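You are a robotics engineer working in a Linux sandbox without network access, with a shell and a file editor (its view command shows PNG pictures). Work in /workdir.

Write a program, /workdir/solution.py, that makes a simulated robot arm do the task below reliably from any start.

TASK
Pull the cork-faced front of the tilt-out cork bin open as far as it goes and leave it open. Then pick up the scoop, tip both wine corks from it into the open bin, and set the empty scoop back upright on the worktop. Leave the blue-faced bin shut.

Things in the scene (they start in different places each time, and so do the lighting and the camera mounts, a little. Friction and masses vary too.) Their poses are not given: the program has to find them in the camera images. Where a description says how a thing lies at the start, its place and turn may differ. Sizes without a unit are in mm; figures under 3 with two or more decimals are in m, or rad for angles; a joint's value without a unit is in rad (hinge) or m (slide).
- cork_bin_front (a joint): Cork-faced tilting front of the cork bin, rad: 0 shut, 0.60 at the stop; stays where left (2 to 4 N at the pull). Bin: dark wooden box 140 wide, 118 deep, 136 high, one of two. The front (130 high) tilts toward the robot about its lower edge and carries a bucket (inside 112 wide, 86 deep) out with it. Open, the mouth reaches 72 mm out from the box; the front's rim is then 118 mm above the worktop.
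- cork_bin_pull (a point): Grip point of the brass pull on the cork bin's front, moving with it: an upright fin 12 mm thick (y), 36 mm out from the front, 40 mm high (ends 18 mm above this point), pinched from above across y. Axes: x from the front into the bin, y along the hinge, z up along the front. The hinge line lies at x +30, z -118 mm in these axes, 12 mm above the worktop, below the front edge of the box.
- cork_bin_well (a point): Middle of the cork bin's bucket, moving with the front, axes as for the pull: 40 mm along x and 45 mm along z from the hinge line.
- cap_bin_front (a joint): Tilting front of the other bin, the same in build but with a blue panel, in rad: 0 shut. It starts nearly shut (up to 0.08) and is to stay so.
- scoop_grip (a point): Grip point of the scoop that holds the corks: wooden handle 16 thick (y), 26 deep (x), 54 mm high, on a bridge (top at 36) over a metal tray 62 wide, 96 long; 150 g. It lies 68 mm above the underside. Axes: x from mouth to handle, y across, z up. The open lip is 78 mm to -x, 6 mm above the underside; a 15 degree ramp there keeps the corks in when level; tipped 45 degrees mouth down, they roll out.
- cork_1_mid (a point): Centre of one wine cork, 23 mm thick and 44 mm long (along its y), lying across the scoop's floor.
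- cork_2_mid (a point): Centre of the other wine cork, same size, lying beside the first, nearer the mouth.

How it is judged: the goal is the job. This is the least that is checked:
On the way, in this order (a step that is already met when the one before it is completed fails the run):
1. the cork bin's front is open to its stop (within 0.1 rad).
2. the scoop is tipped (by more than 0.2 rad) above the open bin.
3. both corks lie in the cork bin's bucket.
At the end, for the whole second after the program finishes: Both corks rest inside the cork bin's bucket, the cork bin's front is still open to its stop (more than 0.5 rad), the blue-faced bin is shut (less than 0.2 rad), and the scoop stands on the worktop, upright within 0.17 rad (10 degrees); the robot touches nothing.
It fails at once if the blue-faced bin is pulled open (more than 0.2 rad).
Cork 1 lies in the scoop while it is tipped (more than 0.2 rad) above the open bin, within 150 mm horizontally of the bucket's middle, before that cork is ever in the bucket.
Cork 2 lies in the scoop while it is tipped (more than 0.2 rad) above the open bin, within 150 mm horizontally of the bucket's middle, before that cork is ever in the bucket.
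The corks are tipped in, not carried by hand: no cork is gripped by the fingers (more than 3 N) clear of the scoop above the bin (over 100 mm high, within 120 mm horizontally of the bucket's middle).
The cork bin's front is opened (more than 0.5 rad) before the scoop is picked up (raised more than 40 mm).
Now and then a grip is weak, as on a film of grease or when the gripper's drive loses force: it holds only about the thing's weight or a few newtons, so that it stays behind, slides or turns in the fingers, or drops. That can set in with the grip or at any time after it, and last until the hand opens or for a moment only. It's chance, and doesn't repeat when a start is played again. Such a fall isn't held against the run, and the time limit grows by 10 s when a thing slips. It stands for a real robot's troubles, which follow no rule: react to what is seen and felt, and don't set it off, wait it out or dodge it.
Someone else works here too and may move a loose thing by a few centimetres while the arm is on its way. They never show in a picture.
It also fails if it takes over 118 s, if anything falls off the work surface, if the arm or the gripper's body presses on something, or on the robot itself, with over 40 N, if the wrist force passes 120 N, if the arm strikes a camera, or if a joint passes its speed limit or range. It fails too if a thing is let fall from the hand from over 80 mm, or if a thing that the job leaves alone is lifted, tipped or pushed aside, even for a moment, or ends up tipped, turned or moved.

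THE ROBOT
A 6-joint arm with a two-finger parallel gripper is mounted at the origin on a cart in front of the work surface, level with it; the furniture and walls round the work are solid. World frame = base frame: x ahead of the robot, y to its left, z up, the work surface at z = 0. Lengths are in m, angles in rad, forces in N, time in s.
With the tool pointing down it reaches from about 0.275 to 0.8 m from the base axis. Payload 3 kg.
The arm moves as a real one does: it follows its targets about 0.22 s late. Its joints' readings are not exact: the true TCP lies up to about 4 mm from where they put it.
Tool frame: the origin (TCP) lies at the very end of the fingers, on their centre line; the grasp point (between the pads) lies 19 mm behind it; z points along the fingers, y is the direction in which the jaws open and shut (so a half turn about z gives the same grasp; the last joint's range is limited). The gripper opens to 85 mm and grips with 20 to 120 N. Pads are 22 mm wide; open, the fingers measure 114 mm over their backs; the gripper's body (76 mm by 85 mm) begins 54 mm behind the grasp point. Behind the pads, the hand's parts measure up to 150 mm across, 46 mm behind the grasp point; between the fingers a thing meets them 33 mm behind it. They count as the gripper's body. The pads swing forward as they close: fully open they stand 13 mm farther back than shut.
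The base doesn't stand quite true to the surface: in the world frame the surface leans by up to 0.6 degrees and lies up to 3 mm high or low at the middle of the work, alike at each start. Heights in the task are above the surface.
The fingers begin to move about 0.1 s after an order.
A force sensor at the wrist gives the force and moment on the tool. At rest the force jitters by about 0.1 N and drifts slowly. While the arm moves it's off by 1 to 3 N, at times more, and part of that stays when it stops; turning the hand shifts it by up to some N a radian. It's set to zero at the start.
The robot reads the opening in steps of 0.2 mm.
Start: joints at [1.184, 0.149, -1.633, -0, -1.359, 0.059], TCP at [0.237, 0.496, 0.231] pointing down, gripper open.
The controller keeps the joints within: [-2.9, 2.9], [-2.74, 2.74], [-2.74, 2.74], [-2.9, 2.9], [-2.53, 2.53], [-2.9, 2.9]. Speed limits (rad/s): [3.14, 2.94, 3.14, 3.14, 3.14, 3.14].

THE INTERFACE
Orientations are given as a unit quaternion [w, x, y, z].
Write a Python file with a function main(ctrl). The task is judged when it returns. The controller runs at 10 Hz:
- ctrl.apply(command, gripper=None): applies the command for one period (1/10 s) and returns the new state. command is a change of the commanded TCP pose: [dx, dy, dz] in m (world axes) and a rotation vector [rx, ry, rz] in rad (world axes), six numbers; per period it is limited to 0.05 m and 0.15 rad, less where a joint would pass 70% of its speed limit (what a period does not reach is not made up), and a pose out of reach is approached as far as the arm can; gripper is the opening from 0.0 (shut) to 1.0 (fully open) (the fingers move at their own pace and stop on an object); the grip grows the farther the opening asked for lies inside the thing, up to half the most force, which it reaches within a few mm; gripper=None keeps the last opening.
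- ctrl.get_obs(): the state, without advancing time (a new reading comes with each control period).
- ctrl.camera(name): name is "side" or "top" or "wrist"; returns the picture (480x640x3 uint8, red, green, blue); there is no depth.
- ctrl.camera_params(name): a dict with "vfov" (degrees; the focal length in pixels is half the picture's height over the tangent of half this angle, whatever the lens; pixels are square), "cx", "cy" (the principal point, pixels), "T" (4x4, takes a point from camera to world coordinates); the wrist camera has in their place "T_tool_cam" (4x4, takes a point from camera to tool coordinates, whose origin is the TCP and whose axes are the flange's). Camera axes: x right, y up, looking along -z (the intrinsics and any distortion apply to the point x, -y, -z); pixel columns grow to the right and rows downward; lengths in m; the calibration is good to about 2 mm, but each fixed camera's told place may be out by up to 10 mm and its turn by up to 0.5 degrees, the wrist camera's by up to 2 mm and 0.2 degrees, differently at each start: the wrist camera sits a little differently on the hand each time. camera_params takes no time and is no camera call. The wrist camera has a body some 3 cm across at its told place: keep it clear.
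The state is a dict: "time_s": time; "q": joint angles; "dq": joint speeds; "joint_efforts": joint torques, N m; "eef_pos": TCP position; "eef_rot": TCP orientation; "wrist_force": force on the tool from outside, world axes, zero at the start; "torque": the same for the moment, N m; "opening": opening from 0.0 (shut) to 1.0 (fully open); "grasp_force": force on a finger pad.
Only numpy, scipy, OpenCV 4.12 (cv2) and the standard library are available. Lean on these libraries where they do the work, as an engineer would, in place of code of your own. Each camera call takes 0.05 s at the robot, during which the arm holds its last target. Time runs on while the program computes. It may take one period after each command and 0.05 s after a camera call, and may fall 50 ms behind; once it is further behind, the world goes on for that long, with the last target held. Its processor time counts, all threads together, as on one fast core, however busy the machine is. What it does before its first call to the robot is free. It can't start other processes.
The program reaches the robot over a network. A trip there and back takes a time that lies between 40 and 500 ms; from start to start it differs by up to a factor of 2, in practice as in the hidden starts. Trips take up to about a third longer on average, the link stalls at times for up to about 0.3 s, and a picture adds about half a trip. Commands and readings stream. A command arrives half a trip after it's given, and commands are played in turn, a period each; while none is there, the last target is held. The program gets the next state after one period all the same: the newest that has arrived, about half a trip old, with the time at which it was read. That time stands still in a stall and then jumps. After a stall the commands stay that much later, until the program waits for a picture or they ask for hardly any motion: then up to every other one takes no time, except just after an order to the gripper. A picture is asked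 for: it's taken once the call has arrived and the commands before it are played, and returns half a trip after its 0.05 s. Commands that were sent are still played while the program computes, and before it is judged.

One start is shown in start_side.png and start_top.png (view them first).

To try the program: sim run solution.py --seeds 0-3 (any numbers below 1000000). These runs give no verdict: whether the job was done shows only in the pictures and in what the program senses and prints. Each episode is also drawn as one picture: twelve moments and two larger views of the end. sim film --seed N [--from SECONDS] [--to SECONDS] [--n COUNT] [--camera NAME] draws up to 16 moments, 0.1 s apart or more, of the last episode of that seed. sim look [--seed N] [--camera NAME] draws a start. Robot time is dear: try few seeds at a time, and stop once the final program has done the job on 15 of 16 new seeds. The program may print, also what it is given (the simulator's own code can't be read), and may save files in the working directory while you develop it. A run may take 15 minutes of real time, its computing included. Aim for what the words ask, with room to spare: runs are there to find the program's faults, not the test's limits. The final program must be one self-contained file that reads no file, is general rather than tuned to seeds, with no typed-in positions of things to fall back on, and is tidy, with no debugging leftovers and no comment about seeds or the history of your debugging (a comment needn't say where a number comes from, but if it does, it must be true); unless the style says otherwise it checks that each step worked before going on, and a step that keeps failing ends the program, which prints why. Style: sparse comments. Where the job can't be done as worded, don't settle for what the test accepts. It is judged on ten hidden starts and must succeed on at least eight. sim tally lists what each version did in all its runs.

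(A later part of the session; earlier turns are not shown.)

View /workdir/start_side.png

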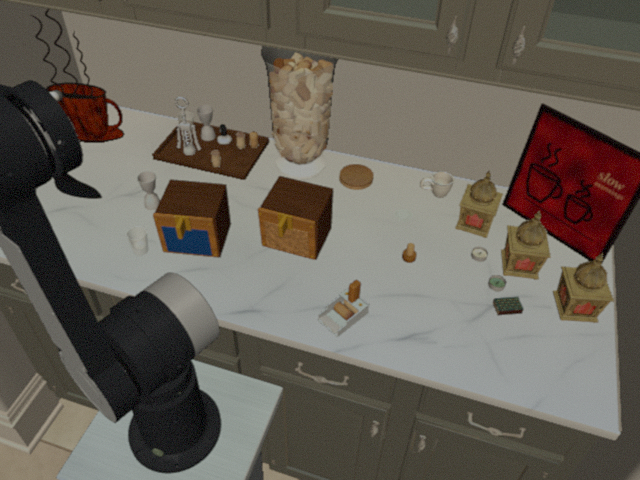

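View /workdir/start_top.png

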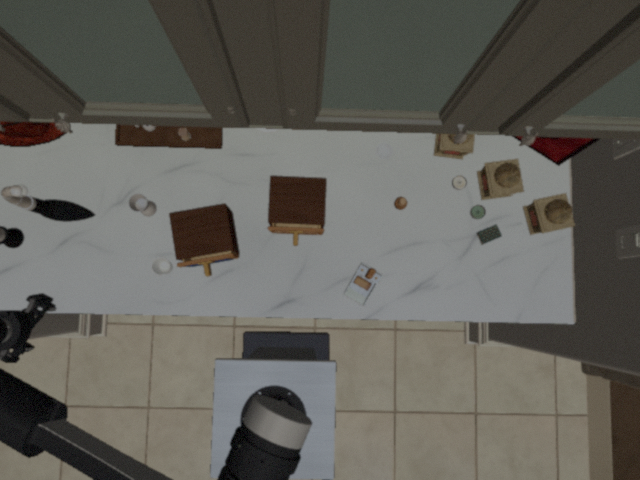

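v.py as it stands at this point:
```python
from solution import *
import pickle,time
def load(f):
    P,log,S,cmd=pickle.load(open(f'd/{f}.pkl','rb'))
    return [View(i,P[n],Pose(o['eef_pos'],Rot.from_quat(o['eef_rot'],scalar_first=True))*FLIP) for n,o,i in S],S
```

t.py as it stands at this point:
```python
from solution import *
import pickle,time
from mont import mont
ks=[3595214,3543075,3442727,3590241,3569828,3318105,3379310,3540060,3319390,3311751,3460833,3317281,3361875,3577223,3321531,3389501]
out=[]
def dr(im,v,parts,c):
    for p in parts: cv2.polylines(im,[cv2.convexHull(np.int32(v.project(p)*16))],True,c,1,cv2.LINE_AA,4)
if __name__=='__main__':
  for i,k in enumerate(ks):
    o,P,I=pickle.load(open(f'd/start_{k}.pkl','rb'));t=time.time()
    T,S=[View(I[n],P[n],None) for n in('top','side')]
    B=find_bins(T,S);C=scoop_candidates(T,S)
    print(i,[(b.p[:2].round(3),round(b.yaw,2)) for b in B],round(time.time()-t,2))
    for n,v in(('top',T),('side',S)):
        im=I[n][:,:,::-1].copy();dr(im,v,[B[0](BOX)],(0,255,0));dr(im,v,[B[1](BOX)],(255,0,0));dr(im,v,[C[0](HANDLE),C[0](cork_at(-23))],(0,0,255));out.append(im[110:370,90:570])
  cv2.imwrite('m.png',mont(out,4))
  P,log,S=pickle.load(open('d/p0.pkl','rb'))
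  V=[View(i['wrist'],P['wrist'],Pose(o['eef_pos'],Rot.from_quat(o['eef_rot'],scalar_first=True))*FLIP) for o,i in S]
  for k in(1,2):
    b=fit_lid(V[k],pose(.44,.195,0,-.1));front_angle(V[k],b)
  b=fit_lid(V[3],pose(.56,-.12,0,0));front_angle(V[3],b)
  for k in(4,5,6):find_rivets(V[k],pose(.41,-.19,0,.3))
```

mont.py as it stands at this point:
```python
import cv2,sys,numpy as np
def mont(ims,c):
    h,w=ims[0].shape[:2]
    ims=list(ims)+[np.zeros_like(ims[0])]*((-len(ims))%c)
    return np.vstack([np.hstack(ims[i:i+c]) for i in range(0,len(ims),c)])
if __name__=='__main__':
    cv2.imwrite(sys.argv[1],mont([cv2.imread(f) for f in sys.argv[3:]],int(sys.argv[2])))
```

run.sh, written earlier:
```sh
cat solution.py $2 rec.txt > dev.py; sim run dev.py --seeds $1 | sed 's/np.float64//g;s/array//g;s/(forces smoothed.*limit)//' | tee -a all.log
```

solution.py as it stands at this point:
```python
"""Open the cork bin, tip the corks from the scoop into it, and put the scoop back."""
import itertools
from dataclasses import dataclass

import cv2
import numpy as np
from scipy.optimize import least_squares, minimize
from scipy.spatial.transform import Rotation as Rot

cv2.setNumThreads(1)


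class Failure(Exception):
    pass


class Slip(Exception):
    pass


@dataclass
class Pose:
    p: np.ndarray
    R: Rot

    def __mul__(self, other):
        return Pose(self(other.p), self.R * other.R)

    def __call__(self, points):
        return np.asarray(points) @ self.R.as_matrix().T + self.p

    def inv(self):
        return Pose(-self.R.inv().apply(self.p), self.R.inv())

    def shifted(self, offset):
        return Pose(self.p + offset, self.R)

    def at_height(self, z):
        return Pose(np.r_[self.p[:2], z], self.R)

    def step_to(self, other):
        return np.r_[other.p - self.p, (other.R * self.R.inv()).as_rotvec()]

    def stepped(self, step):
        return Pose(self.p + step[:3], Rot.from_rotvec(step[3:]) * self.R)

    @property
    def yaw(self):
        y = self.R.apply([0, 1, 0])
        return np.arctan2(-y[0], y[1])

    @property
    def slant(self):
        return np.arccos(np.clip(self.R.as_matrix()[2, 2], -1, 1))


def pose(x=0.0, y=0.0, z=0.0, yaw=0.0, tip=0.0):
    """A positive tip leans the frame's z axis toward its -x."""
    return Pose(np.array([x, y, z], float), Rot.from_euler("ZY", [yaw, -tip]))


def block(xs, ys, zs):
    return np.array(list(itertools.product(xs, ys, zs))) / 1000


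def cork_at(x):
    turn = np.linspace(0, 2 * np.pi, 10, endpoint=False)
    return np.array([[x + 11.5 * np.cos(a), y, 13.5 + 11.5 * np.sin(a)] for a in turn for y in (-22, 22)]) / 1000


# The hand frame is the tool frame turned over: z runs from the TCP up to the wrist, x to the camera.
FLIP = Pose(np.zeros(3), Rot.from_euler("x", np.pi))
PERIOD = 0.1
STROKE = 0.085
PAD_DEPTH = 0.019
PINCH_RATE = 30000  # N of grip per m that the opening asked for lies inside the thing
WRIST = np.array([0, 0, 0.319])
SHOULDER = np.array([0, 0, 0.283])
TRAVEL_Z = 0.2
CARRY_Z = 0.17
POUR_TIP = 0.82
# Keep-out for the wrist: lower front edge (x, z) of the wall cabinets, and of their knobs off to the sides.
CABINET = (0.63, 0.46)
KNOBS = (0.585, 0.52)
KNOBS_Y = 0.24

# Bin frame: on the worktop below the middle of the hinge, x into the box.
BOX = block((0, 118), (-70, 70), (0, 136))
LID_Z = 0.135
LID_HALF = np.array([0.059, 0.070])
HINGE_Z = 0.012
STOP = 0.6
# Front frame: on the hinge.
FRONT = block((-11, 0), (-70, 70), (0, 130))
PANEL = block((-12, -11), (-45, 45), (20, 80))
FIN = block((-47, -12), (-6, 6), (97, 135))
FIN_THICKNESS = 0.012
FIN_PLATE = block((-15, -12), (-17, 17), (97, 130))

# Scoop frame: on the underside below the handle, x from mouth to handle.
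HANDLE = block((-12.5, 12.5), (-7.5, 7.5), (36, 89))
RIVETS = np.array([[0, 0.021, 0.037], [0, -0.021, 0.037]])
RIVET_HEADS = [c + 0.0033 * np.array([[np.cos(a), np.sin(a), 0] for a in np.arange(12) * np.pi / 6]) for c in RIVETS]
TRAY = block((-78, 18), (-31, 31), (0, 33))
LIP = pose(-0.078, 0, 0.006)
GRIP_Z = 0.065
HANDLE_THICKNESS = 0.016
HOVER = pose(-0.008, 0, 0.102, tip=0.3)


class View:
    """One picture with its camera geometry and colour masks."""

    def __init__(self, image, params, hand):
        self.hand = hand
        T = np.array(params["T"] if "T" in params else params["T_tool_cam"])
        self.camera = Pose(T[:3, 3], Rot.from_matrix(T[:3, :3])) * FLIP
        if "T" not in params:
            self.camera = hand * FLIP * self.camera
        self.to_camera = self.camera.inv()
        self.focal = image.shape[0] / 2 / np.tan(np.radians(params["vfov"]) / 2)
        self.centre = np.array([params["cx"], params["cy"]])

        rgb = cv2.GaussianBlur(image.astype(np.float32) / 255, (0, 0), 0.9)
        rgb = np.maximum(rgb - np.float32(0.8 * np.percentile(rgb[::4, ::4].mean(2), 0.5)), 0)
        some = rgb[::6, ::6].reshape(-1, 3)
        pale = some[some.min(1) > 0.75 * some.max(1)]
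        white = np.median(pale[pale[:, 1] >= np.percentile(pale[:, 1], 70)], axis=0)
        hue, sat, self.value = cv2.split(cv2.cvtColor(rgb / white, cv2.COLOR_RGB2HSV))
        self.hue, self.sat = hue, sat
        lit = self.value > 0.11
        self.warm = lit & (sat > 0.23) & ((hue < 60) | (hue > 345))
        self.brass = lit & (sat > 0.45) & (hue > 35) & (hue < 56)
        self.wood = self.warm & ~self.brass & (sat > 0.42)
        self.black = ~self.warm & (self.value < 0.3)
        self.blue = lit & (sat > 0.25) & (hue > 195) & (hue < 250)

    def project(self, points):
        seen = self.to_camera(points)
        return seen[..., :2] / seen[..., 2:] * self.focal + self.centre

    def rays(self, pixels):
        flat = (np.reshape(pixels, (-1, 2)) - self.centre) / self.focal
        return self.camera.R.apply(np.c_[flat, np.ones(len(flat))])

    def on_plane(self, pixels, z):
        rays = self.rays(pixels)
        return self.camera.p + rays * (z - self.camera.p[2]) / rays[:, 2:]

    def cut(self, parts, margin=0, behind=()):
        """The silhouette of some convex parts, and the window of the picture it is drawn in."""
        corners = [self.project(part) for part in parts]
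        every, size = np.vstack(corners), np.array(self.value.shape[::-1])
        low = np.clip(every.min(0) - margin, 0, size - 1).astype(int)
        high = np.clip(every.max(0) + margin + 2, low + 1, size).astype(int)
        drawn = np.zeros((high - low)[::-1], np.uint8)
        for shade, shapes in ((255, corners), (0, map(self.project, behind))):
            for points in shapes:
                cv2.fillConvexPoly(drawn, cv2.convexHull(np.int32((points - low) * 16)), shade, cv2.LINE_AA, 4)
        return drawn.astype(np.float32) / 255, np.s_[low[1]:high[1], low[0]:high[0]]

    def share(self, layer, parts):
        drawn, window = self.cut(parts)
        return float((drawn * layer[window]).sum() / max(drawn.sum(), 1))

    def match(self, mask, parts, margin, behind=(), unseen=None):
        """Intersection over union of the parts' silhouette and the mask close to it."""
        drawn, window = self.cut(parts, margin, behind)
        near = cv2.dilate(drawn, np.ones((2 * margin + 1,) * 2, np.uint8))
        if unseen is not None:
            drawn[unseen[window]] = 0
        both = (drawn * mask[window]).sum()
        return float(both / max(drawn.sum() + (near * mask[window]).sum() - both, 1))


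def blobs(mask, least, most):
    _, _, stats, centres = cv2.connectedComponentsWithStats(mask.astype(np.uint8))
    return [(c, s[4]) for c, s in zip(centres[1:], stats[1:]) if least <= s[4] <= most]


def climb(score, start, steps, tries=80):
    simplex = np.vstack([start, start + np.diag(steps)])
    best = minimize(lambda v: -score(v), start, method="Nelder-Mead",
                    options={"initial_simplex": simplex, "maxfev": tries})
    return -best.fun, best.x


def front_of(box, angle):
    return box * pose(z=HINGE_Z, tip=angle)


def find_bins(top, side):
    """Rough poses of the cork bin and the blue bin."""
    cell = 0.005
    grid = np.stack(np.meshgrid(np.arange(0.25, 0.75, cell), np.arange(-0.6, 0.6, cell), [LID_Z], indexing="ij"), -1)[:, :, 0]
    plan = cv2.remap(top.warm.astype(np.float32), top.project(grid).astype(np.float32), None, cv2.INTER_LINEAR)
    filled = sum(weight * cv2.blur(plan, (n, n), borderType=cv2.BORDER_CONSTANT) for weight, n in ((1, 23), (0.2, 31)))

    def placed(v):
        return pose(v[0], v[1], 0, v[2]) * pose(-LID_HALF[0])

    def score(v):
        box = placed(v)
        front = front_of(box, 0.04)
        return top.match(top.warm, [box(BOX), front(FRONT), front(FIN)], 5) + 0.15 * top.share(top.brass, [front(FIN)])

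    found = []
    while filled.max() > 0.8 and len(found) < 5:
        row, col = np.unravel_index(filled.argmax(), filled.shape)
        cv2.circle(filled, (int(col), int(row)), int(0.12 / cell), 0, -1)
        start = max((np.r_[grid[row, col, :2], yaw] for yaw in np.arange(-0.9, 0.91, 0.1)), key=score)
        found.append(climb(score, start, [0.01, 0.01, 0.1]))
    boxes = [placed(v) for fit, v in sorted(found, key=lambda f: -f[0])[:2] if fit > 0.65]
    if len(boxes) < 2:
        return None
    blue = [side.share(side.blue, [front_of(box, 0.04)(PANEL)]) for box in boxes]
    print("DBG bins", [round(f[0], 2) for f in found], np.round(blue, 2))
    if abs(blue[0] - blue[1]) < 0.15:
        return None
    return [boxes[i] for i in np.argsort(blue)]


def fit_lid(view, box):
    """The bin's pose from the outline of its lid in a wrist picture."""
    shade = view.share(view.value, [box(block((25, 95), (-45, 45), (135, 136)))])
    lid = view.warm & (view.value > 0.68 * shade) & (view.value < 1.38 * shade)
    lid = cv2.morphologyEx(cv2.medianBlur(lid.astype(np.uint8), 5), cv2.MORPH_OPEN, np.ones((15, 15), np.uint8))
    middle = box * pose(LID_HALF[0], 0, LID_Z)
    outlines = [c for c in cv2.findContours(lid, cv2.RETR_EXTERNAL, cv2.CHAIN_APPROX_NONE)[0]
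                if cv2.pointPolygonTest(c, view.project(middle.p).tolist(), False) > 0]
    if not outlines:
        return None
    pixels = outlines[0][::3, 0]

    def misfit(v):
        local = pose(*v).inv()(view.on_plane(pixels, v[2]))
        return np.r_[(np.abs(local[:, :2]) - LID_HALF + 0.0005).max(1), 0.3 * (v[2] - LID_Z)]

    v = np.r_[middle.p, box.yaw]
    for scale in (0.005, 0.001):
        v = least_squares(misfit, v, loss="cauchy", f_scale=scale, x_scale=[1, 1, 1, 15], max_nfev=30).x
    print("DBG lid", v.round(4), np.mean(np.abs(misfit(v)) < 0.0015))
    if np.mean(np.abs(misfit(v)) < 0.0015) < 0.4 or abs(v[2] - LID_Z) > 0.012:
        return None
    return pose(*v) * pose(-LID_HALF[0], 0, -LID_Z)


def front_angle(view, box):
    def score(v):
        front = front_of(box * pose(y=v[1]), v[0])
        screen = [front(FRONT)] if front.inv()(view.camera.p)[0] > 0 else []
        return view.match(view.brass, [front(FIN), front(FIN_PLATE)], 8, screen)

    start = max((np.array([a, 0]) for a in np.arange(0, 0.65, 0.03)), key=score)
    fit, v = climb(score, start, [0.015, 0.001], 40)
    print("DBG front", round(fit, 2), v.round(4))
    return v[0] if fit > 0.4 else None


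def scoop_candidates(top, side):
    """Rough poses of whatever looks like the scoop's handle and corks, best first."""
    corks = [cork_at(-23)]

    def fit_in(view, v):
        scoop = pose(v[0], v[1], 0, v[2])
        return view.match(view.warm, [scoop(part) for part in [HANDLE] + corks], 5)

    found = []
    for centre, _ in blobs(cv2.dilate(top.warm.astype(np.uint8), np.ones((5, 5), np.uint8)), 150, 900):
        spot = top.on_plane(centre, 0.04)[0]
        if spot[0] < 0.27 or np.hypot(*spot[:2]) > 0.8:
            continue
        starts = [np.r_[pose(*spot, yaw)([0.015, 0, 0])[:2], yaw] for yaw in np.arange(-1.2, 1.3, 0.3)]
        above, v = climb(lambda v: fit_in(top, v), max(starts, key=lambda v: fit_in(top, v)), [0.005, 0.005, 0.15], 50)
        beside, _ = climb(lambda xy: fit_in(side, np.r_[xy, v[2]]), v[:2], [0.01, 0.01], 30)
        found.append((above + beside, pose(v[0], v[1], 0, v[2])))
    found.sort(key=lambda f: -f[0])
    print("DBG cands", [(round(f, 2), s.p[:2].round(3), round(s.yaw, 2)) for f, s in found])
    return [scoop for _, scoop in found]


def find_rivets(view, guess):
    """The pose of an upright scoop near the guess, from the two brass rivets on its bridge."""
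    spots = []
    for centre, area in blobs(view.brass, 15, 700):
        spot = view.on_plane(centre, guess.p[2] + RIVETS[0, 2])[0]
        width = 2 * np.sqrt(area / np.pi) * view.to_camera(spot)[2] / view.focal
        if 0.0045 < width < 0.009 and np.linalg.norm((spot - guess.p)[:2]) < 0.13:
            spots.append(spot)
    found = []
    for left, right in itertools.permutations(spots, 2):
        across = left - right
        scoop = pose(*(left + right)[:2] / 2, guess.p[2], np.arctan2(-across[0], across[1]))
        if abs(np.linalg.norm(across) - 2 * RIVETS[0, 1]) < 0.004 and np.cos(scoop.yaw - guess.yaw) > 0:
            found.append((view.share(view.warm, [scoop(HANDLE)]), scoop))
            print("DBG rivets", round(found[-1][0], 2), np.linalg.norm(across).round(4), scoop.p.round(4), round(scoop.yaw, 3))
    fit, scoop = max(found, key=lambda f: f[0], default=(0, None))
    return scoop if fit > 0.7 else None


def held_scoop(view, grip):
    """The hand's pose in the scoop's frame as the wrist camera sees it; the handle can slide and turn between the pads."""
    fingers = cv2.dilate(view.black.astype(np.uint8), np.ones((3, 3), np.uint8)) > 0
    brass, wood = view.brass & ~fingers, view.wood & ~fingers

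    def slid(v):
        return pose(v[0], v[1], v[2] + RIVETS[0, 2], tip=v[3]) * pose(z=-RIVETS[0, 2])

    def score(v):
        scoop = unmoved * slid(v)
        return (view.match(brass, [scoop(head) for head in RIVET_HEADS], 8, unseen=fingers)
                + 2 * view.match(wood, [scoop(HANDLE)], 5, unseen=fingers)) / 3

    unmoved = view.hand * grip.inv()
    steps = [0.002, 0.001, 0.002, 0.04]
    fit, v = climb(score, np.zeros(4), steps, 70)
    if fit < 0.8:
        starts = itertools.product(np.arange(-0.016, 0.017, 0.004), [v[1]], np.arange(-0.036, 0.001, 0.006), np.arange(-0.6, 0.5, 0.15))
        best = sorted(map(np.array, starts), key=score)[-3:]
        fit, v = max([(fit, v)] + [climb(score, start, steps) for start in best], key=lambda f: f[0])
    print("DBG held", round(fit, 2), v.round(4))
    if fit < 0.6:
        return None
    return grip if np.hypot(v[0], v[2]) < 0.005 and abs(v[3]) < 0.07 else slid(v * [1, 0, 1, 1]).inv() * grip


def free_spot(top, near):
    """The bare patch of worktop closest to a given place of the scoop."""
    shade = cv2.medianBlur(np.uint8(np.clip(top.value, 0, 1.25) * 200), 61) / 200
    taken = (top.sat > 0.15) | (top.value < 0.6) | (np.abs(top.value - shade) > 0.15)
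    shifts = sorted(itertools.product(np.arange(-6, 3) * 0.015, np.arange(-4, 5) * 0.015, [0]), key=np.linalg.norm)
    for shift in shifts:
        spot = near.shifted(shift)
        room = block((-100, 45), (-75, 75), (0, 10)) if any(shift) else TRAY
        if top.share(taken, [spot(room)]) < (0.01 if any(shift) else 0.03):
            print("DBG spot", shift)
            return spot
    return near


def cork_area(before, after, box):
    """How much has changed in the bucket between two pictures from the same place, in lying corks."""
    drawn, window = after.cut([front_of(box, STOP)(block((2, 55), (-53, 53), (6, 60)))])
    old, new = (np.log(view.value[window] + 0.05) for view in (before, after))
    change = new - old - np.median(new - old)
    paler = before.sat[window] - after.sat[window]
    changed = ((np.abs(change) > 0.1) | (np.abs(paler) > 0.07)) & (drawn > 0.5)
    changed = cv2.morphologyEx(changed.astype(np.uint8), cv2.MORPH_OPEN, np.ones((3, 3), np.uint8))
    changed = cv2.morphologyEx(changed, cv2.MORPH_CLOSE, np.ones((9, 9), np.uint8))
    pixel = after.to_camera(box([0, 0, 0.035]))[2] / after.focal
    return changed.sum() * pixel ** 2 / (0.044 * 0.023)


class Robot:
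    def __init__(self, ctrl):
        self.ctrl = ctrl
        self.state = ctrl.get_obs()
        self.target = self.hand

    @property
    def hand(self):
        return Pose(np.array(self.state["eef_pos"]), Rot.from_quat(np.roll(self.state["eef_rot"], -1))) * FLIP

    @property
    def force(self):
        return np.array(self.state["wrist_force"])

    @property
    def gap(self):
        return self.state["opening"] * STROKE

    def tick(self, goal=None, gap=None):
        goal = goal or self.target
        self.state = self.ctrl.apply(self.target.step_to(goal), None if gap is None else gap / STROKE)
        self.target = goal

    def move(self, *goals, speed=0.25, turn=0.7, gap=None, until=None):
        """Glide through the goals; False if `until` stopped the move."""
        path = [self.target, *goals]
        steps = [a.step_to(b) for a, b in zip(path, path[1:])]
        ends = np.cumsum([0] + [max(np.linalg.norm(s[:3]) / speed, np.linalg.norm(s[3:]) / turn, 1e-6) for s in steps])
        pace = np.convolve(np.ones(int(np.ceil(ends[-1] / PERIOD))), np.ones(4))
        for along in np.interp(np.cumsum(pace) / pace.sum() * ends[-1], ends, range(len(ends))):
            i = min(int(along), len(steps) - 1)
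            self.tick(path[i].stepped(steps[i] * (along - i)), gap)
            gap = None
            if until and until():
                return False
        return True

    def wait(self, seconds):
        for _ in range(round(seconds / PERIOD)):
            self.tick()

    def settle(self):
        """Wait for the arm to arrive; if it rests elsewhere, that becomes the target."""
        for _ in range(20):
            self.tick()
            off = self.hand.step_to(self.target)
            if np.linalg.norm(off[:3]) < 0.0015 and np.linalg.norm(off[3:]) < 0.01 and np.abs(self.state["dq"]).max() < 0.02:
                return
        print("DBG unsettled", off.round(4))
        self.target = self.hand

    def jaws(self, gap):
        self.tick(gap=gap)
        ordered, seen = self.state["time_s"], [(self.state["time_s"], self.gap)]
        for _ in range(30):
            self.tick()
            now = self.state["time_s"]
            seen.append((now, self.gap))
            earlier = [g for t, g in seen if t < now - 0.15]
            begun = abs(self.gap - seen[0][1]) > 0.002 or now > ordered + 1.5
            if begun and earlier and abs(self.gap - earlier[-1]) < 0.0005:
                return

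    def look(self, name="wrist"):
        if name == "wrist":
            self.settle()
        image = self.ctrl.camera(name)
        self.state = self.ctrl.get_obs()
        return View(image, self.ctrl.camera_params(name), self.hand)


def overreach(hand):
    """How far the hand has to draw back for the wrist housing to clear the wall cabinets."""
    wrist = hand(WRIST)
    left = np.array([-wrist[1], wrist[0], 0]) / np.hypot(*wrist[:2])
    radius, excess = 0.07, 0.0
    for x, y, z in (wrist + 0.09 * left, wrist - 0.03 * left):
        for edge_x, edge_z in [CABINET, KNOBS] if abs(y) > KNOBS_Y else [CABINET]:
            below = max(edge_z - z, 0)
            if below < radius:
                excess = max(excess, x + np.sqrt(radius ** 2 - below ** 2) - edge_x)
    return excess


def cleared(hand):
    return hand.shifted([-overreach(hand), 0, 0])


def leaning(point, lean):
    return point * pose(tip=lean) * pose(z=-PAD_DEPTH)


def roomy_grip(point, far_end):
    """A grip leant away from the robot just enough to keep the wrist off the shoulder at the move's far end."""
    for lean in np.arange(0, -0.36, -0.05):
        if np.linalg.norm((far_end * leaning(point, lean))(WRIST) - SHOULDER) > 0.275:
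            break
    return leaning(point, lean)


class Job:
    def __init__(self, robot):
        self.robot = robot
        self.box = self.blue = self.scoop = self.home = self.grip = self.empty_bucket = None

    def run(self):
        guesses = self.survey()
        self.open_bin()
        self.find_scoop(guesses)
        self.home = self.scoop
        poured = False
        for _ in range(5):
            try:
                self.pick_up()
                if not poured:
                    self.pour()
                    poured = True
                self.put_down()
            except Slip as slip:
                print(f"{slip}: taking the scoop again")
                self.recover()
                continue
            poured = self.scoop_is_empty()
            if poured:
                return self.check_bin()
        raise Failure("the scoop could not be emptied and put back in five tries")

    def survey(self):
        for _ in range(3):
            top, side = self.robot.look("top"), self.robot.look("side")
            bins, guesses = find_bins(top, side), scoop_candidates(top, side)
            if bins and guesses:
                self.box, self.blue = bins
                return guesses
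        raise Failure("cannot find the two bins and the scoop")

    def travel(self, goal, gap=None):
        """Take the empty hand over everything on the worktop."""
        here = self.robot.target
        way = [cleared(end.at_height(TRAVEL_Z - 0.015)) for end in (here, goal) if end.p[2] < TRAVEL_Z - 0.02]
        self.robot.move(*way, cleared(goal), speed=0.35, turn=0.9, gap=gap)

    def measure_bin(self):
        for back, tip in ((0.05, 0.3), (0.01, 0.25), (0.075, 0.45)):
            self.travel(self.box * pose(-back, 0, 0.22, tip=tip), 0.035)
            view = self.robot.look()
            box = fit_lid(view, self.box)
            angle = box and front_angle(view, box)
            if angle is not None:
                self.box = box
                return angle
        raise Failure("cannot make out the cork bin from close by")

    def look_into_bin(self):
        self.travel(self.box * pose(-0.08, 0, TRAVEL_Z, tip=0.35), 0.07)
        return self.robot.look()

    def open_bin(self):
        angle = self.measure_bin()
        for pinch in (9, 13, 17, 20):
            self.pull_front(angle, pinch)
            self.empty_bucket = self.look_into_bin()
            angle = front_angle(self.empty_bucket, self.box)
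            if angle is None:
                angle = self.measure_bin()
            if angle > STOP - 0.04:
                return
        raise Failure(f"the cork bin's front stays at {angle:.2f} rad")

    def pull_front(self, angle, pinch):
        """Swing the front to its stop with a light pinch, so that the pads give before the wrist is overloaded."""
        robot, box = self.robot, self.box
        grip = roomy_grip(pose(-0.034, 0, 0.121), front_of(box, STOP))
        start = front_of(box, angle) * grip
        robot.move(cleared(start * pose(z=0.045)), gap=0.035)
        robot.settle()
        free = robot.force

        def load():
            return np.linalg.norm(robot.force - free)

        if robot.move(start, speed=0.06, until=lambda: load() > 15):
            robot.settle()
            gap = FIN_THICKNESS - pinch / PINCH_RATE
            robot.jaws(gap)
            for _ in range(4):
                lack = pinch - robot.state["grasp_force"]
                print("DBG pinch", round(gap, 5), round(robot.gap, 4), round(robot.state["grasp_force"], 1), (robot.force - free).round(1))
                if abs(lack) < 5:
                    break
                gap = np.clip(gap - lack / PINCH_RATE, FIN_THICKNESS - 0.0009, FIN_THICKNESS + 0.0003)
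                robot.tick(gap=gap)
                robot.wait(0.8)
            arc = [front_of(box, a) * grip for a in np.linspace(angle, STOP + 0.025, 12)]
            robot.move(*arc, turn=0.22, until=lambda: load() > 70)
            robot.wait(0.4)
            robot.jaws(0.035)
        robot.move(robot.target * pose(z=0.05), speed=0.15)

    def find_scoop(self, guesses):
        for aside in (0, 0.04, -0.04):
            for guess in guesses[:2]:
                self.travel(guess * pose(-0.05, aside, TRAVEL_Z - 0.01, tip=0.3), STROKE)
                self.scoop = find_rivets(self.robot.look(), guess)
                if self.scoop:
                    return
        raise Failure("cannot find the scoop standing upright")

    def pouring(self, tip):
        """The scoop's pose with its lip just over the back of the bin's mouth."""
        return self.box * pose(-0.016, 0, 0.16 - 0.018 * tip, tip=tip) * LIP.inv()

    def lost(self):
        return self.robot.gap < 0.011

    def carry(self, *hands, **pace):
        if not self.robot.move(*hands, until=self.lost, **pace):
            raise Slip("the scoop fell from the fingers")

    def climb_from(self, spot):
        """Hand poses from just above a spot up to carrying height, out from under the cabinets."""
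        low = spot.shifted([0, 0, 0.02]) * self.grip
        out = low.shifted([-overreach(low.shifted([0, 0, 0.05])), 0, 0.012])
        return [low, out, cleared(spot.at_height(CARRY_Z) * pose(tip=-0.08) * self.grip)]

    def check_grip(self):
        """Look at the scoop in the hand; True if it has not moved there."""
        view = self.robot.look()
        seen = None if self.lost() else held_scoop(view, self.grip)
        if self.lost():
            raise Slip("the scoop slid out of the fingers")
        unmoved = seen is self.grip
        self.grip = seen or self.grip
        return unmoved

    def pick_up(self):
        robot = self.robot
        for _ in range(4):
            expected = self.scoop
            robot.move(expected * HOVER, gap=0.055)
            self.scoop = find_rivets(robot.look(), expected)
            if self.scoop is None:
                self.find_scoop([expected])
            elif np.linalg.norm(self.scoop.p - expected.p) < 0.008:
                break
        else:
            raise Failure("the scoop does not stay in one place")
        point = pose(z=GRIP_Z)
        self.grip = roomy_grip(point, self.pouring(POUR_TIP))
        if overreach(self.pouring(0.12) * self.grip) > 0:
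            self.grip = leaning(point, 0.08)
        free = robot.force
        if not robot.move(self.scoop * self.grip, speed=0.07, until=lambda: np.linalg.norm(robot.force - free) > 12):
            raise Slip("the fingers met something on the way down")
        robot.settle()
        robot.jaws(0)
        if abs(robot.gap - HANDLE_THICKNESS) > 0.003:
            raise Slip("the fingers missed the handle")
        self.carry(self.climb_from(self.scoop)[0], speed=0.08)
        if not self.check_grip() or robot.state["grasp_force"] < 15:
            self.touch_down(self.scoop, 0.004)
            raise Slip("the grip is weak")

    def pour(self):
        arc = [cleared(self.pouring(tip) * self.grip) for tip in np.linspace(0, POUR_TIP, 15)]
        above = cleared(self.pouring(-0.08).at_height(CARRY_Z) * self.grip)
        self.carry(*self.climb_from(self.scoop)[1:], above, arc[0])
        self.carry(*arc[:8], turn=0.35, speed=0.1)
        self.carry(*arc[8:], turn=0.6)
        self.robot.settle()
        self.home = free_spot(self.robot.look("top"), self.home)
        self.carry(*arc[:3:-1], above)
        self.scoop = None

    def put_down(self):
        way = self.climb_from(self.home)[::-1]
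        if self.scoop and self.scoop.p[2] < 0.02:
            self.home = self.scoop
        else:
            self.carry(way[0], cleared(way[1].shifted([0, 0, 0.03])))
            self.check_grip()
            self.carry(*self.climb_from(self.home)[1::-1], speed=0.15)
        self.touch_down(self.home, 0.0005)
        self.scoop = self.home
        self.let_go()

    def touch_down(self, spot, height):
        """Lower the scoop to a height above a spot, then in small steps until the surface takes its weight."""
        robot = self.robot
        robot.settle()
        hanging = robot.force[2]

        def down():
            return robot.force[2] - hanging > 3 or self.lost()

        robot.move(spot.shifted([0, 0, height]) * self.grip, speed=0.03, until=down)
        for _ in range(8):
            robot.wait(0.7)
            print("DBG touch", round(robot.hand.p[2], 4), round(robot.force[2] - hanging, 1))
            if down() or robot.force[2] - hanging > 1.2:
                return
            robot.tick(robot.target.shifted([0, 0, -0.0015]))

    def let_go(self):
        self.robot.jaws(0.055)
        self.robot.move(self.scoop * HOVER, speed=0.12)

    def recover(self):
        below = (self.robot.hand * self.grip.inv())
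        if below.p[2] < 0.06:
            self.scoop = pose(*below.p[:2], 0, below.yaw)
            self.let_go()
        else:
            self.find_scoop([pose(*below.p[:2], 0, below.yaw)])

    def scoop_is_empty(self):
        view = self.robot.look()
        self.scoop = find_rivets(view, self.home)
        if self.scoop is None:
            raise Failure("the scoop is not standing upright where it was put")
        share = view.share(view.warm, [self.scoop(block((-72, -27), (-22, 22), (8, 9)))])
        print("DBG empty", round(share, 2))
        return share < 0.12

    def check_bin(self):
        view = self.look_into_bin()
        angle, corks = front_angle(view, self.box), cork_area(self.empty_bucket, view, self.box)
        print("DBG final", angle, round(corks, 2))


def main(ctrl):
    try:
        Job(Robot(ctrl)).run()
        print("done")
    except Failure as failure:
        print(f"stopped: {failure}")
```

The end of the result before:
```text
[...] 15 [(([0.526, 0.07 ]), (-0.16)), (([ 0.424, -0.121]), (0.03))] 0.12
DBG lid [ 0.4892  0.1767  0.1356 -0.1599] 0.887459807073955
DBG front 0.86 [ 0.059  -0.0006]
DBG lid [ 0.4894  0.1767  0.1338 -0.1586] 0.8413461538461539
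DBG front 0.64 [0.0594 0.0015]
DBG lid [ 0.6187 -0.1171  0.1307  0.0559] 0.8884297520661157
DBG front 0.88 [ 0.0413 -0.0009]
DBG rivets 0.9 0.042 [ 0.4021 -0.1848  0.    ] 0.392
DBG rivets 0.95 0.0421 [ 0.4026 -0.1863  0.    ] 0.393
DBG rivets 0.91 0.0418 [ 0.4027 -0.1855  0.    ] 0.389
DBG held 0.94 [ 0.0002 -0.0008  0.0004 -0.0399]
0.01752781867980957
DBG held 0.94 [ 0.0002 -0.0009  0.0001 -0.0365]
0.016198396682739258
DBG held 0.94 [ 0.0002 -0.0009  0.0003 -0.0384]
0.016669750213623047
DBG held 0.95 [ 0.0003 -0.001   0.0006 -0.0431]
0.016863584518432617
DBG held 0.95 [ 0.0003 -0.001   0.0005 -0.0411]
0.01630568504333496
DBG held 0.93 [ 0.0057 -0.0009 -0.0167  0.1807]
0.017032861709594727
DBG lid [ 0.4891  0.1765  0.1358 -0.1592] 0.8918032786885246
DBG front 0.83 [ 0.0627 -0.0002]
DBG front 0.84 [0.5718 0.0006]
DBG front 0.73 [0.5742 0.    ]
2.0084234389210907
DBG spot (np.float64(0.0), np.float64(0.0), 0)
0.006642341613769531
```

```bash
cd /workdir; python3 -c "
import solution as s
from v import *
V,S=load('first')
for c in(1,2,3):
  s.HANDLE=np.vstack([block((-13,13),(-8+c,8-c),(36+c,90-c)),block((-13+c,13-c),(-8,8),(36+c,90-c)),block((-13+c,13-c),(-8+c,8-c),(36,90))])
  for k in(11,17):held_scoop(V[k],pose(z=.046))
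b=fit_lid(V[2],pose(.44,.19,0,-.16))
def sc(v):
  t=0
  for k,a in((2,v[0]),(3,v[0]),(4,v[1]),(5,v[1])):
    f=front_of(b,a);w=V[k]
    t+=w.match(w.brass,[f(block((v[2],v[3]),(-6,6),(97,v[4]))),f(block((v[3]-3,v[3]),(-17,17),(97,v[5])))],8,[f(block((v[3],0),(-70,70),(0,v[6])))] if f.inv()(w.camera.p)[0]>0 else [])
  return t/4
print(climb(sc,np.array([.07,.59,-46,-11,135,130,130]),[.01,.01,1,1,2,2,2],600))
"; sh run.sh 1-4
```

```text
DBG held 0.94 [ 0.0001 -0.0008 -0.0001 -0.0473]
DBG held 0.94 [ 0.0003 -0.001   0.0006 -0.051 ]
DBG held 0.95 [ 0.0001 -0.0008  0.0001 -0.029 ]
DBG held 0.95 [ 0.0003 -0.001   0.0005 -0.0345]
DBG held 0.96 [ 0.0001 -0.0008 -0.     -0.0088]
DBG held 0.96 [ 0.0003 -0.001   0.0003 -0.0114]
DBG lid [ 0.4891  0.1765  0.1358 -0.1592] 0.8918032786885246
(np.float64(0.8668058067560196), array([ 6.52622003e-02,  5.78600374e-01, -4.45434751e+01, -1.10576864e+01,
        1.30805985e+02,  1.37484440e+02,  1.27909947e+02]))
seed 1: ran (22.6 s, 0.07 s of it while the program computed)
  peaks : {'wrist_N': 27.61, 'joint_speed': 0.32}
  printed:
    REC 3543075
    DBG bins [(0.86), (0.9)] [0.   0.72]
    DBG cands [((1.31), ([ 0.464, -0.227]), (-0.25)), ((0.89), ([ 0.543, -0.298]), (2.27))]
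    DBG lid [ 0.5179 -0.0062  0.1321  0.1567] 1.0
    DBG front 0.5 [-0.0179 -0.0007]
    DBG pinch 0.0117 0.012 12.1 [-0.5  2.8 -2.1]
    DBG front 0.11 [ 6.229e-01 -6.000e-04]
    DBG lid [ 0.5176 -0.006   0.1324  0.1566] 0.8802588996763754
    DBG front 0.16 [ 6.4e-01 -6.0e-04]
    DBG lid [ 0.5172 -0.006   0.1326  0.1565] 0.9153094462540716
    DBG front 0.08 [6.01e-01 2.00e-04]
    DBG lid [ 0.5175 -0.006   0.1325  0.1524] 0.845360824742268
    DBG front 0.15 [ 0.6144 -0.001 ]
    stopped: cannot make out the cork bin from close by
seed 2: ran (54.06 s, 0.07 s of it while the program computed)
  peaks : {'wrist_N': 25.24, 'joint_speed': 0.39}
  printed:
    REC 3442727
    DBG bins [(0.95), (0.93)] [0.   0.81]
    DBG cands [((1.35), ([ 0.461, -0.351]), (-0.05)), ((0.92), ([ 0.585, -0.376]), (2.29))]
    DBG lid [ 0.5503  0.0271  0.133  -0.1374] 0.9575971731448764
    DBG front 0.85 [ 0.0404 -0.0002]
    DBG pinch 0.0117 0.012 9.4 [ 0.1 -2.3  8. ]
    DBG front 0.72 [5.765e-01 3.000e-04]
    DBG rivets 0.89 0.0417 [ 0.4531 -0.3505  0.    ] -0.147
    DBG rivets 0.96 0.0416 [ 0.4536 -0.35    0.    ] -0.145
    DBG held 0.93 [-0.0006 -0.0006 -0.0022 -0.0452]
    DBG spot ((0.0), (0.0), 0)
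    DBG held 0.94 [-0.001  -0.0006 -0.0026 -0.0468]
    DBG touch 0.0474 -0.2
    DBG touch 0.0468 13.4
    DBG rivets 0.88 0.0416 [ 0.453  -0.3513  0.    ] -0.149
    DBG empty 0.0
    DBG front 0.72 [5.763e-01 1.000e-04]
    DBG final 0.5762768554687498 2.32
    done
seed 3: ran (51.16 s, 0.07 s of it while the program computed)
  peaks : {'wrist_N': 50.66, 'joint_speed': 0.29}
  printed:
    REC 3590241
    DBG bins [(0.93), (0.95)] [0.   0.94]
    DBG cands [((1.27), ([ 0.476, -0.38 ]), (0.36)), ((0.92), ([ 0.601, -0.362]), (2.28))]
    DBG lid [ 0.548  -0.0337  0.1358  0.0271] 0.9822064056939501
    DBG front 0.83 [-0.0255 -0.0004]
    DBG pinch 0.0117 0.012 10.2 [-0.1  2.3 -3.1]
    DBG front 0.72 [ 5.579e-01 -5.000e-04]
    DBG pinch 0.01157 0.0118 14.7 [ -2.7 -10.5   3.5]
    DBG front 0.72 [ 0.5578 -0.0008]
    DBG pinch 0.01143 0.0118 18.0 [ -3.9 -10.5   4.9]
    DBG front 0.72 [ 0.558  -0.0006]
    DBG pinch 0.01133 0.0118 20.5 [ -4.6 -11.4   5.6]
    DBG front 0.72 [ 0.558  -0.0008]
    stopped: the cork bin's front stays at 0.56 rad
seed 4: ran (52.93 s, 0.07 s of it while the program computed)
  peaks : {'wrist_N': 36.42, 'joint_speed': 0.55}
  printed:
    REC 3569828
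    DBG bins [(0.94), (0.93)] [0.   0.87]
    DBG cands [((1.26), ([ 0.532, -0.31 ]), (0.5)), ((0.88), ([ 0.598, -0.309]), (2.3))]
    DBG lid [ 0.5995  0.0457  0.1321 -0.1378] 0.9392857142857143
    DBG front 0.87 [ 0.0223 -0.0001]
    DBG pinch 0.0117 0.012 9.7 [-1.  -2.9  2.4]
    DBG front 0.72 [ 0.5832 -0.0006]
    DBG rivets 0.89 0.0414 [ 0.5435 -0.3124  0.    ] 0.447
    DBG rivets 0.94 0.0415 [ 0.5444 -0.3119  0.    ] 0.449
    DBG held 0.87 [-0.0004 -0.0002 -0.0026 -0.0489]
    DBG spot ((0.0), (0.0), 0)
    DBG held 0.88 [-0.0004 -0.0003 -0.0023 -0.0363]
    DBG touch 0.0478 0.2
    DBG touch 0.0469 11.4
    DBG rivets 0.88 0.0414 [ 0.5438 -0.3126  0.    ] 0.449
    DBG empty 0.0
    DBG front 0.72 [ 5.773e-01 -2.000e-04]
    DBG final 0.5773333740234373 1.98
    done
seed 1 drawn, picture: /workdir/pics/film_23_1.png
seed 2 drawn, picture: /workdir/pics/film_23_2.png
seed 3 drawn, picture: /workdir/pics/film_23_3.png
seed 4 drawn, picture: /workdir/pics/film_23_4.png
4 run
```

```bash
cd /workdir; cat > t3.py <<'E'
from v import *
from t import dr
from mont import mont
out=[]
for k,g in((3543075,(.455,-.008,0,.17)),(3590241,(.497,-.045,0,.03)),(3442727,(.504,.037,0,-.14)),(3569828,(.538,.055,0,-.14))):
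    V,S=load(f'run_{k}');b=fit_lid(V[2],pose(*g));b2=fit_lid(V[3],b)
    for j in(2,3):
        im=cv2.convertScaleAbs(S[j][2][:,:,::-1],alpha=1.5);a=front_angle(V[j],b) or .6;f=front_of(b,a)
        dr(im,V[j],[b(block((0,118),(-70,70),(135,136))),f(FIN),f(FRONT)],(0,255,0));out.append(im)
        for nm,p in(('fin',f(block((-42,-30),(-3,3),(133,134)))),('front',f(block((-8,-3),(-50,50),(128,129)))),('lid',b(block((10,50),(-50,50),(135,136))))):print(nm,[round(V[j].share(l,[p]),2) for l in(V[j].hue,V[j].sat,V[j].value)],end=' ')
        print()
    out.append(cv2.applyColorMap(np.uint8(np.clip(V[3].hue,0,60)*4*V[3].warm),cv2.COLORMAP_TURBO))
cv2.imwrite('m.png',mont([o[:400] for o in out],3))
E
python3 t3.py
```

View /workdir/m.png

```text
DBG lid [ 0.5179 -0.0062  0.1321  0.1565] 1.0
DBG lid [ 0.5175 -0.0061  0.1321  0.1549] 0.5755627009646302
DBG front 0.5 [-0.0154 -0.0006]
fin [36.66, 0.7, 0.86] front [25.11, 0.69, 0.65] lid [23.47, 0.73, 0.33] 
DBG front 0.11 [ 6.231e-01 -6.000e-04]
fin [33.62, 0.8, 0.82] front [23.35, 0.74, 0.65] lid [24.13, 0.75, 0.34] 
DBG lid [ 0.548  -0.0337  0.1358  0.0271] 0.9786476868327402
DBG lid [ 0.5237 -0.0341  0.1322  0.0283] 0.46558704453441296
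DBG front 0.83 [-0.0255 -0.0003]
fin [41.13, 0.79, 0.88] front [29.16, 0.72, 0.62] lid [22.06, 0.74, 0.45] 
DBG front 0.72 [ 5.579e-01 -5.000e-04]
fin [40.94, 0.79, 0.76] front [28.99, 0.73, 0.6] lid [22.12, 0.73, 0.44] 
DBG lid [ 0.5502  0.0271  0.1331 -0.1381] 0.9575971731448764
DBG lid [ 0.5503  0.0272  0.1326 -0.1389] 0.6996197718631179
DBG front 0.85 [ 0.0403 -0.0001]
fin [39.6, 0.77, 1.0] front [28.12, 0.72, 0.65] lid [21.47, 0.73, 0.4] 
DBG front 0.72 [5.761e-01 3.000e-04]
fin [37.73, 0.81, 0.95] front [28.75, 0.75, 0.64] lid [21.81, 0.73, 0.4] 
DBG lid [ 0.5995  0.0457  0.1321 -0.1378] 0.9392857142857143
DBG lid [ 0.5728  0.0495  0.1317 -0.1374] 0.5135869565217391
DBG front 0.87 [ 0.0223 -0.0001]
fin [39.44, 0.72, 0.9] front [26.15, 0.69, 0.77] lid [19.96, 0.76, 0.39] 
DBG front 0.72 [ 0.5832 -0.0006]
fin [39.38, 0.71, 0.9] front [26.39, 0.67, 0.79] lid [20.43, 0.72, 0.4]
```

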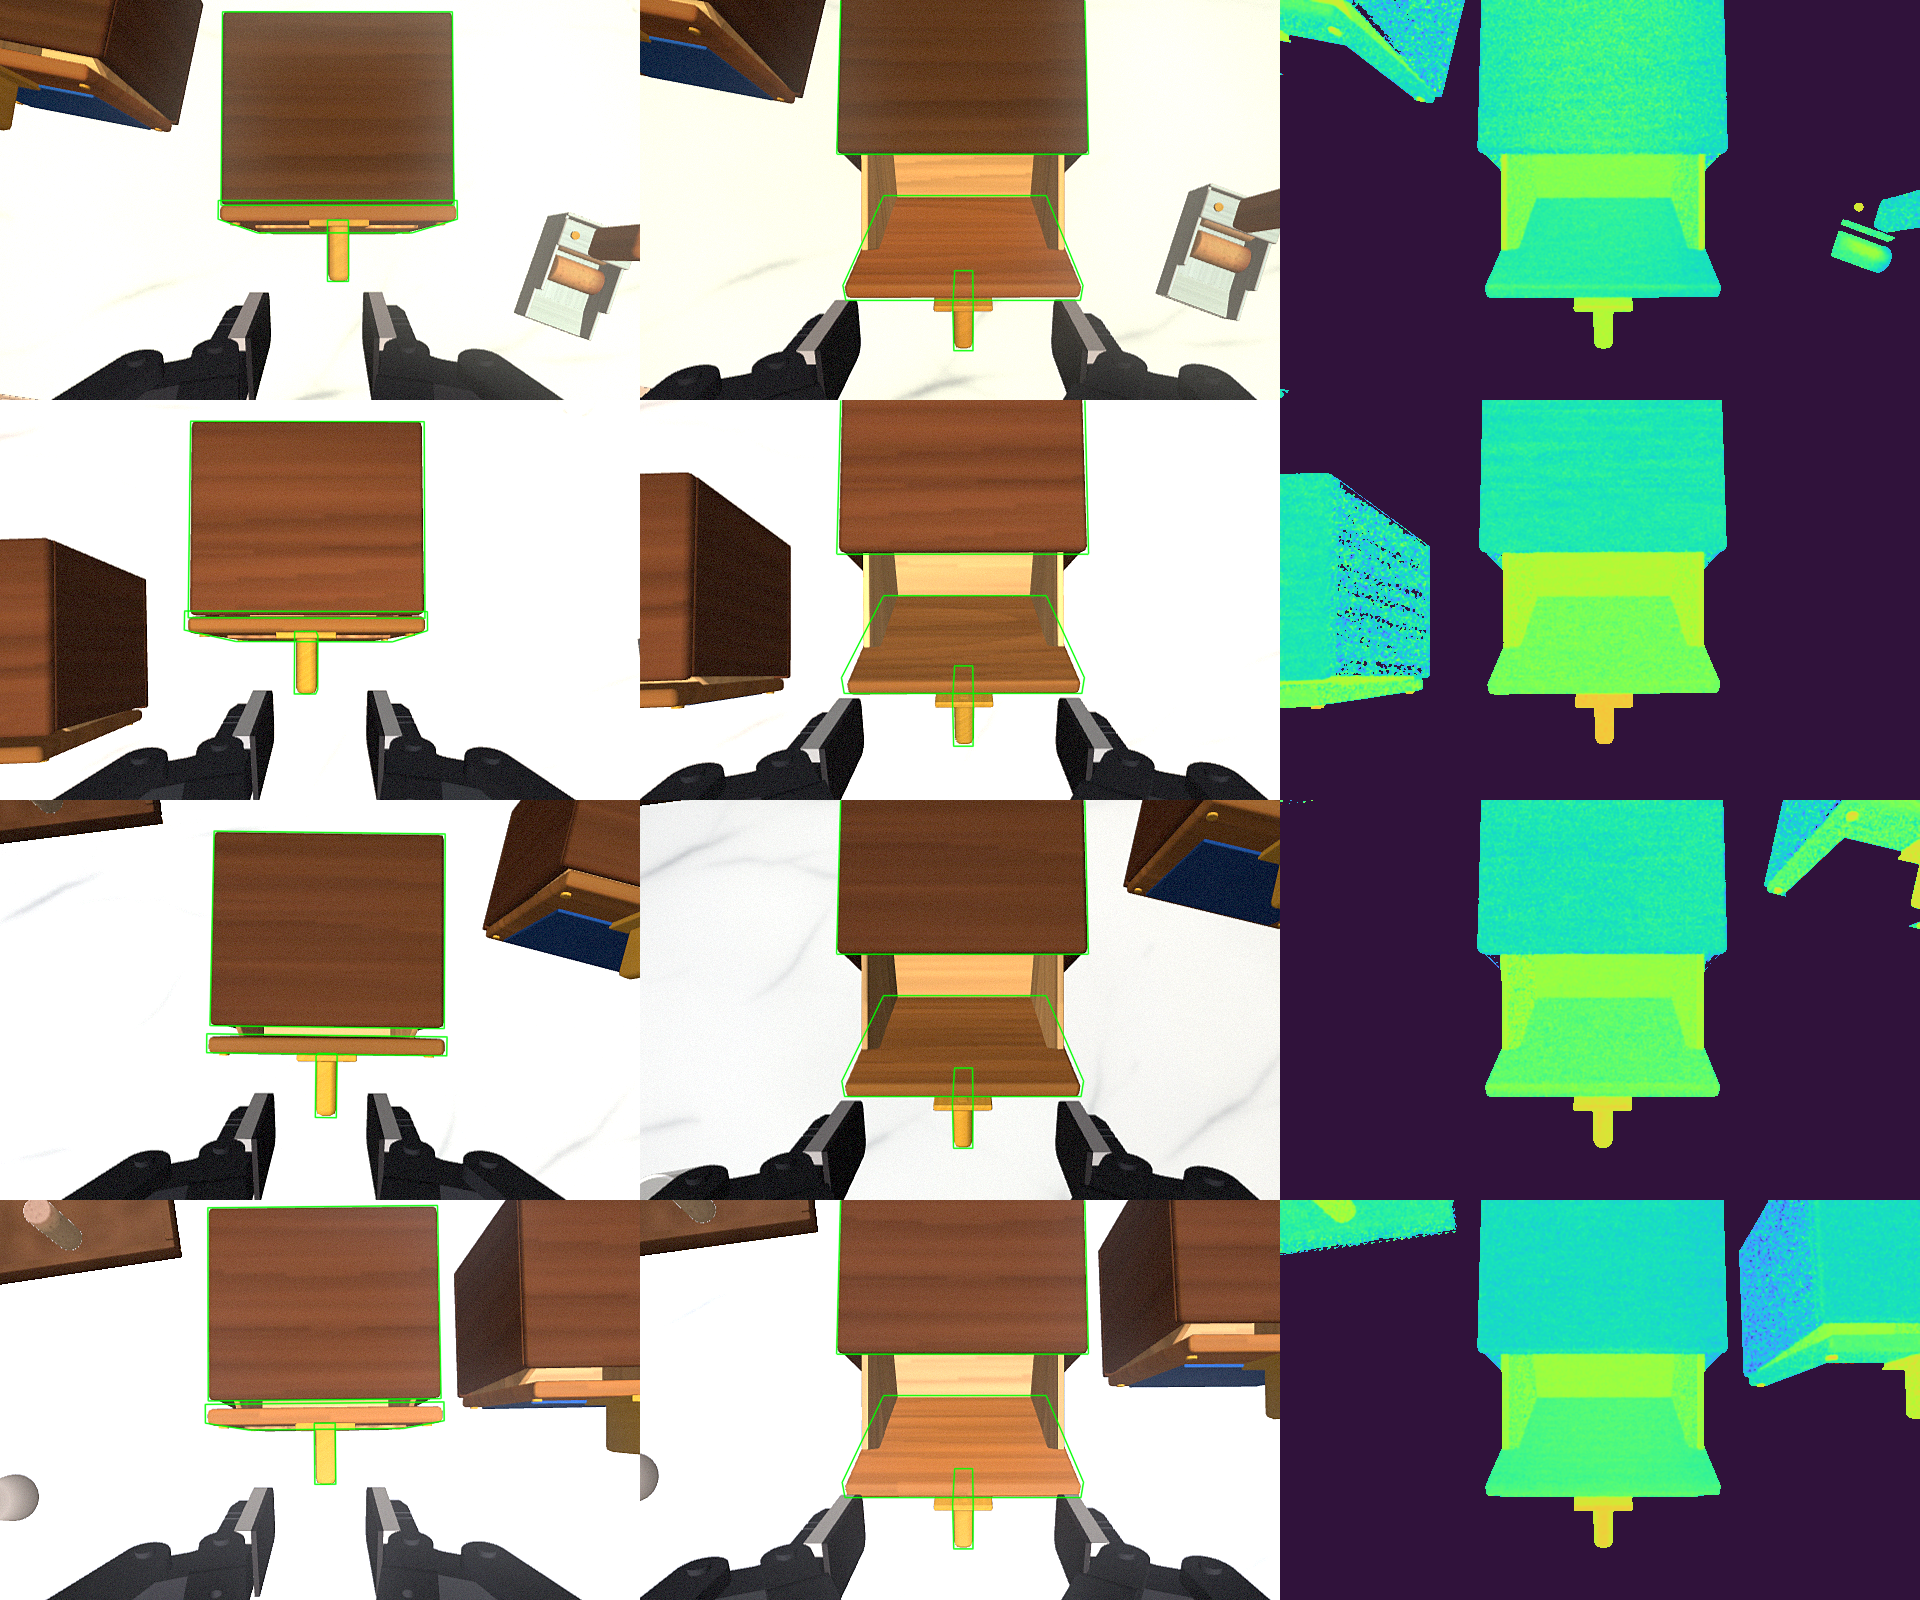

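```bash
cd /workdir; python3 - <<'E'
s=open('solution.py').read()
a=s.index("def front_angle");b=s.index("def scoop_candidates")
s=s[:a]+'''def front_angle(view, box):
    """The front's angle, from where the tip of its pull stands out against the worktop."""
    def score(v):
        front = front_of(box * pose(y=v[1]), v[0])

        def cover(xs, ys):
            return view.share(view.rich, [front(block(xs, ys, [134]))])

        around = cover((-55, -45), (-4, 4)) + cover((-45, -25), (7, 13)) / 2 + cover((-45, -25), (-13, -7)) / 2
        return cover((-45, -35), (-5, 5)) - around

    start = max(map(np.array, itertools.product(np.arange(0, 0.65, 0.03), [-0.003, 0, 0.003])), key=score)
    fit, v = climb(score, start, [0.015, 0.001], 40)
    print("DBG front", round(fit, 2), v.round(4))
    return v[0] if fit > 0.5 else None


'''+s[b:]
s=s.replace("FIN_PLATE = block((-15, -12), (-17, 17), (97, 130))\n","").replace("block((-47, -12), (-6, 6), (97, 135))","block((-46, -11), (-6, 6), (97, 135))")
s=s.replace("        self.brass = lit & (sat > 0.45) & (hue > 35) & (hue < 56)\n","        self.rich = self.warm & (sat > 0.38)\n").replace("        self.wood = self.warm & ~self.brass & (sat > 0.42)\n","")
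s=s.replace("top.share(top.brass,","top.share(top.warm,").replace("blobs(view.brass,","blobs(view.rich,")
s=s.replace("brass, wood = view.brass & ~fingers, view.wood & ~fingers","rich = view.rich & ~fingers").replace("match(brass,","match(rich,").replace("match(wood,","match(rich,")
s=s.replace("HANDLE = block((-12.5, 12.5), (-7.5, 7.5), (36, 89))","""HANDLE = np.vstack([block((-13, 13), (-5, 5), (39, 87)), block((-10, 10), (-8, 8), (39, 87)),
                    block((-10, 10), (-5, 5), (36, 90))])""")
s=s.replace('''        return np.r_[(np.abs(local[:, :2]) - LID_HALF + 0.0005).max(1), 0.3 * (v[2] - LID_Z)]''','''        out = np.abs(local[:, :2]) - LID_HALF + 0.0005
        # The front edge blends into the box's face, so it counts for less.
        weight = np.where((local[:, 0] < 0) & (out[:, 0] > out[:, 1]), 0.25, 1)
        return np.r_[out.max(1) * weight, 0.3 * (v[2] - LID_Z)]''')
open('solution.py','w').write(s)
E
cat > t3.py <<'E'
from v import *
for k,g in(('first',(.44,.19,0,-.16)),('run_3543075',(.455,-.008,0,.17)),('run_3590241',(.497,-.045,0,.03)),('run_3442727',(.504,.037,0,-.14)),('run_3569828',(.538,.055,0,-.14))):
    V,S=load(k);b=fit_lid(V[2],pose(*g));fit_lid(V[2],b*pose(.022,.02,0,.1));fit_lid(V[2],b*pose(-.022,.02,0,-.1))
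    for j in(2,5 if k=='first' else 3):front_angle(V[j],b)
E
python3 t3.py
```

```text
DBG lid [ 0.489   0.1766  0.1359 -0.1596] 0.9245901639344263
DBG lid [ 0.4889  0.1766  0.136  -0.1593] 0.9245901639344263
DBG lid [ 0.489   0.1765  0.1359 -0.1596] 0.9278688524590164
DBG front 0.91 [ 0.0656 -0.0004]
DBG front 0.87 [5.865e-01 1.000e-04]
DBG lid [ 0.518  -0.0062  0.132   0.1565] 1.0
DBG lid [ 0.5179 -0.0063  0.1324  0.1551] 1.0
DBG lid [ 0.518  -0.0062  0.1321  0.1563] 1.0
DBG front 0.9 [ 0.0016 -0.0005]
DBG front 0.87 [ 6.054e-01 -2.000e-04]
DBG lid [ 0.5493 -0.0335  0.1342  0.0309] 1.0
DBG lid [ 0.5493 -0.0335  0.1342  0.031 ] 1.0
DBG lid [ 0.5493 -0.0335  0.1342  0.031 ] 1.0
DBG front 0.91 [-0.0007 -0.0009]
DBG front 0.86 [ 5.885e-01 -3.000e-04]
DBG lid [ 0.5502  0.0271  0.1332 -0.1377] 0.9752650176678446
DBG lid [ 0.5501  0.0272  0.1333 -0.1373] 0.9787985865724381
DBG lid [ 0.5501  0.0272  0.1333 -0.1374] 0.9787985865724381
DBG front 0.9 [ 0.0469 -0.0001]
DBG front 0.86 [ 6.005e-01 -1.000e-04]
DBG lid [ 0.5997  0.0457  0.1318 -0.1377] 1.0
DBG lid [ 0.5996  0.0457  0.132  -0.1385] 1.0
DBG lid [ 0.5997  0.0457  0.1318 -0.1377] 1.0
DBG front 0.9 [ 0.0373 -0.0003]
DBG front 0.88 [ 0.5973 -0.    ]
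```

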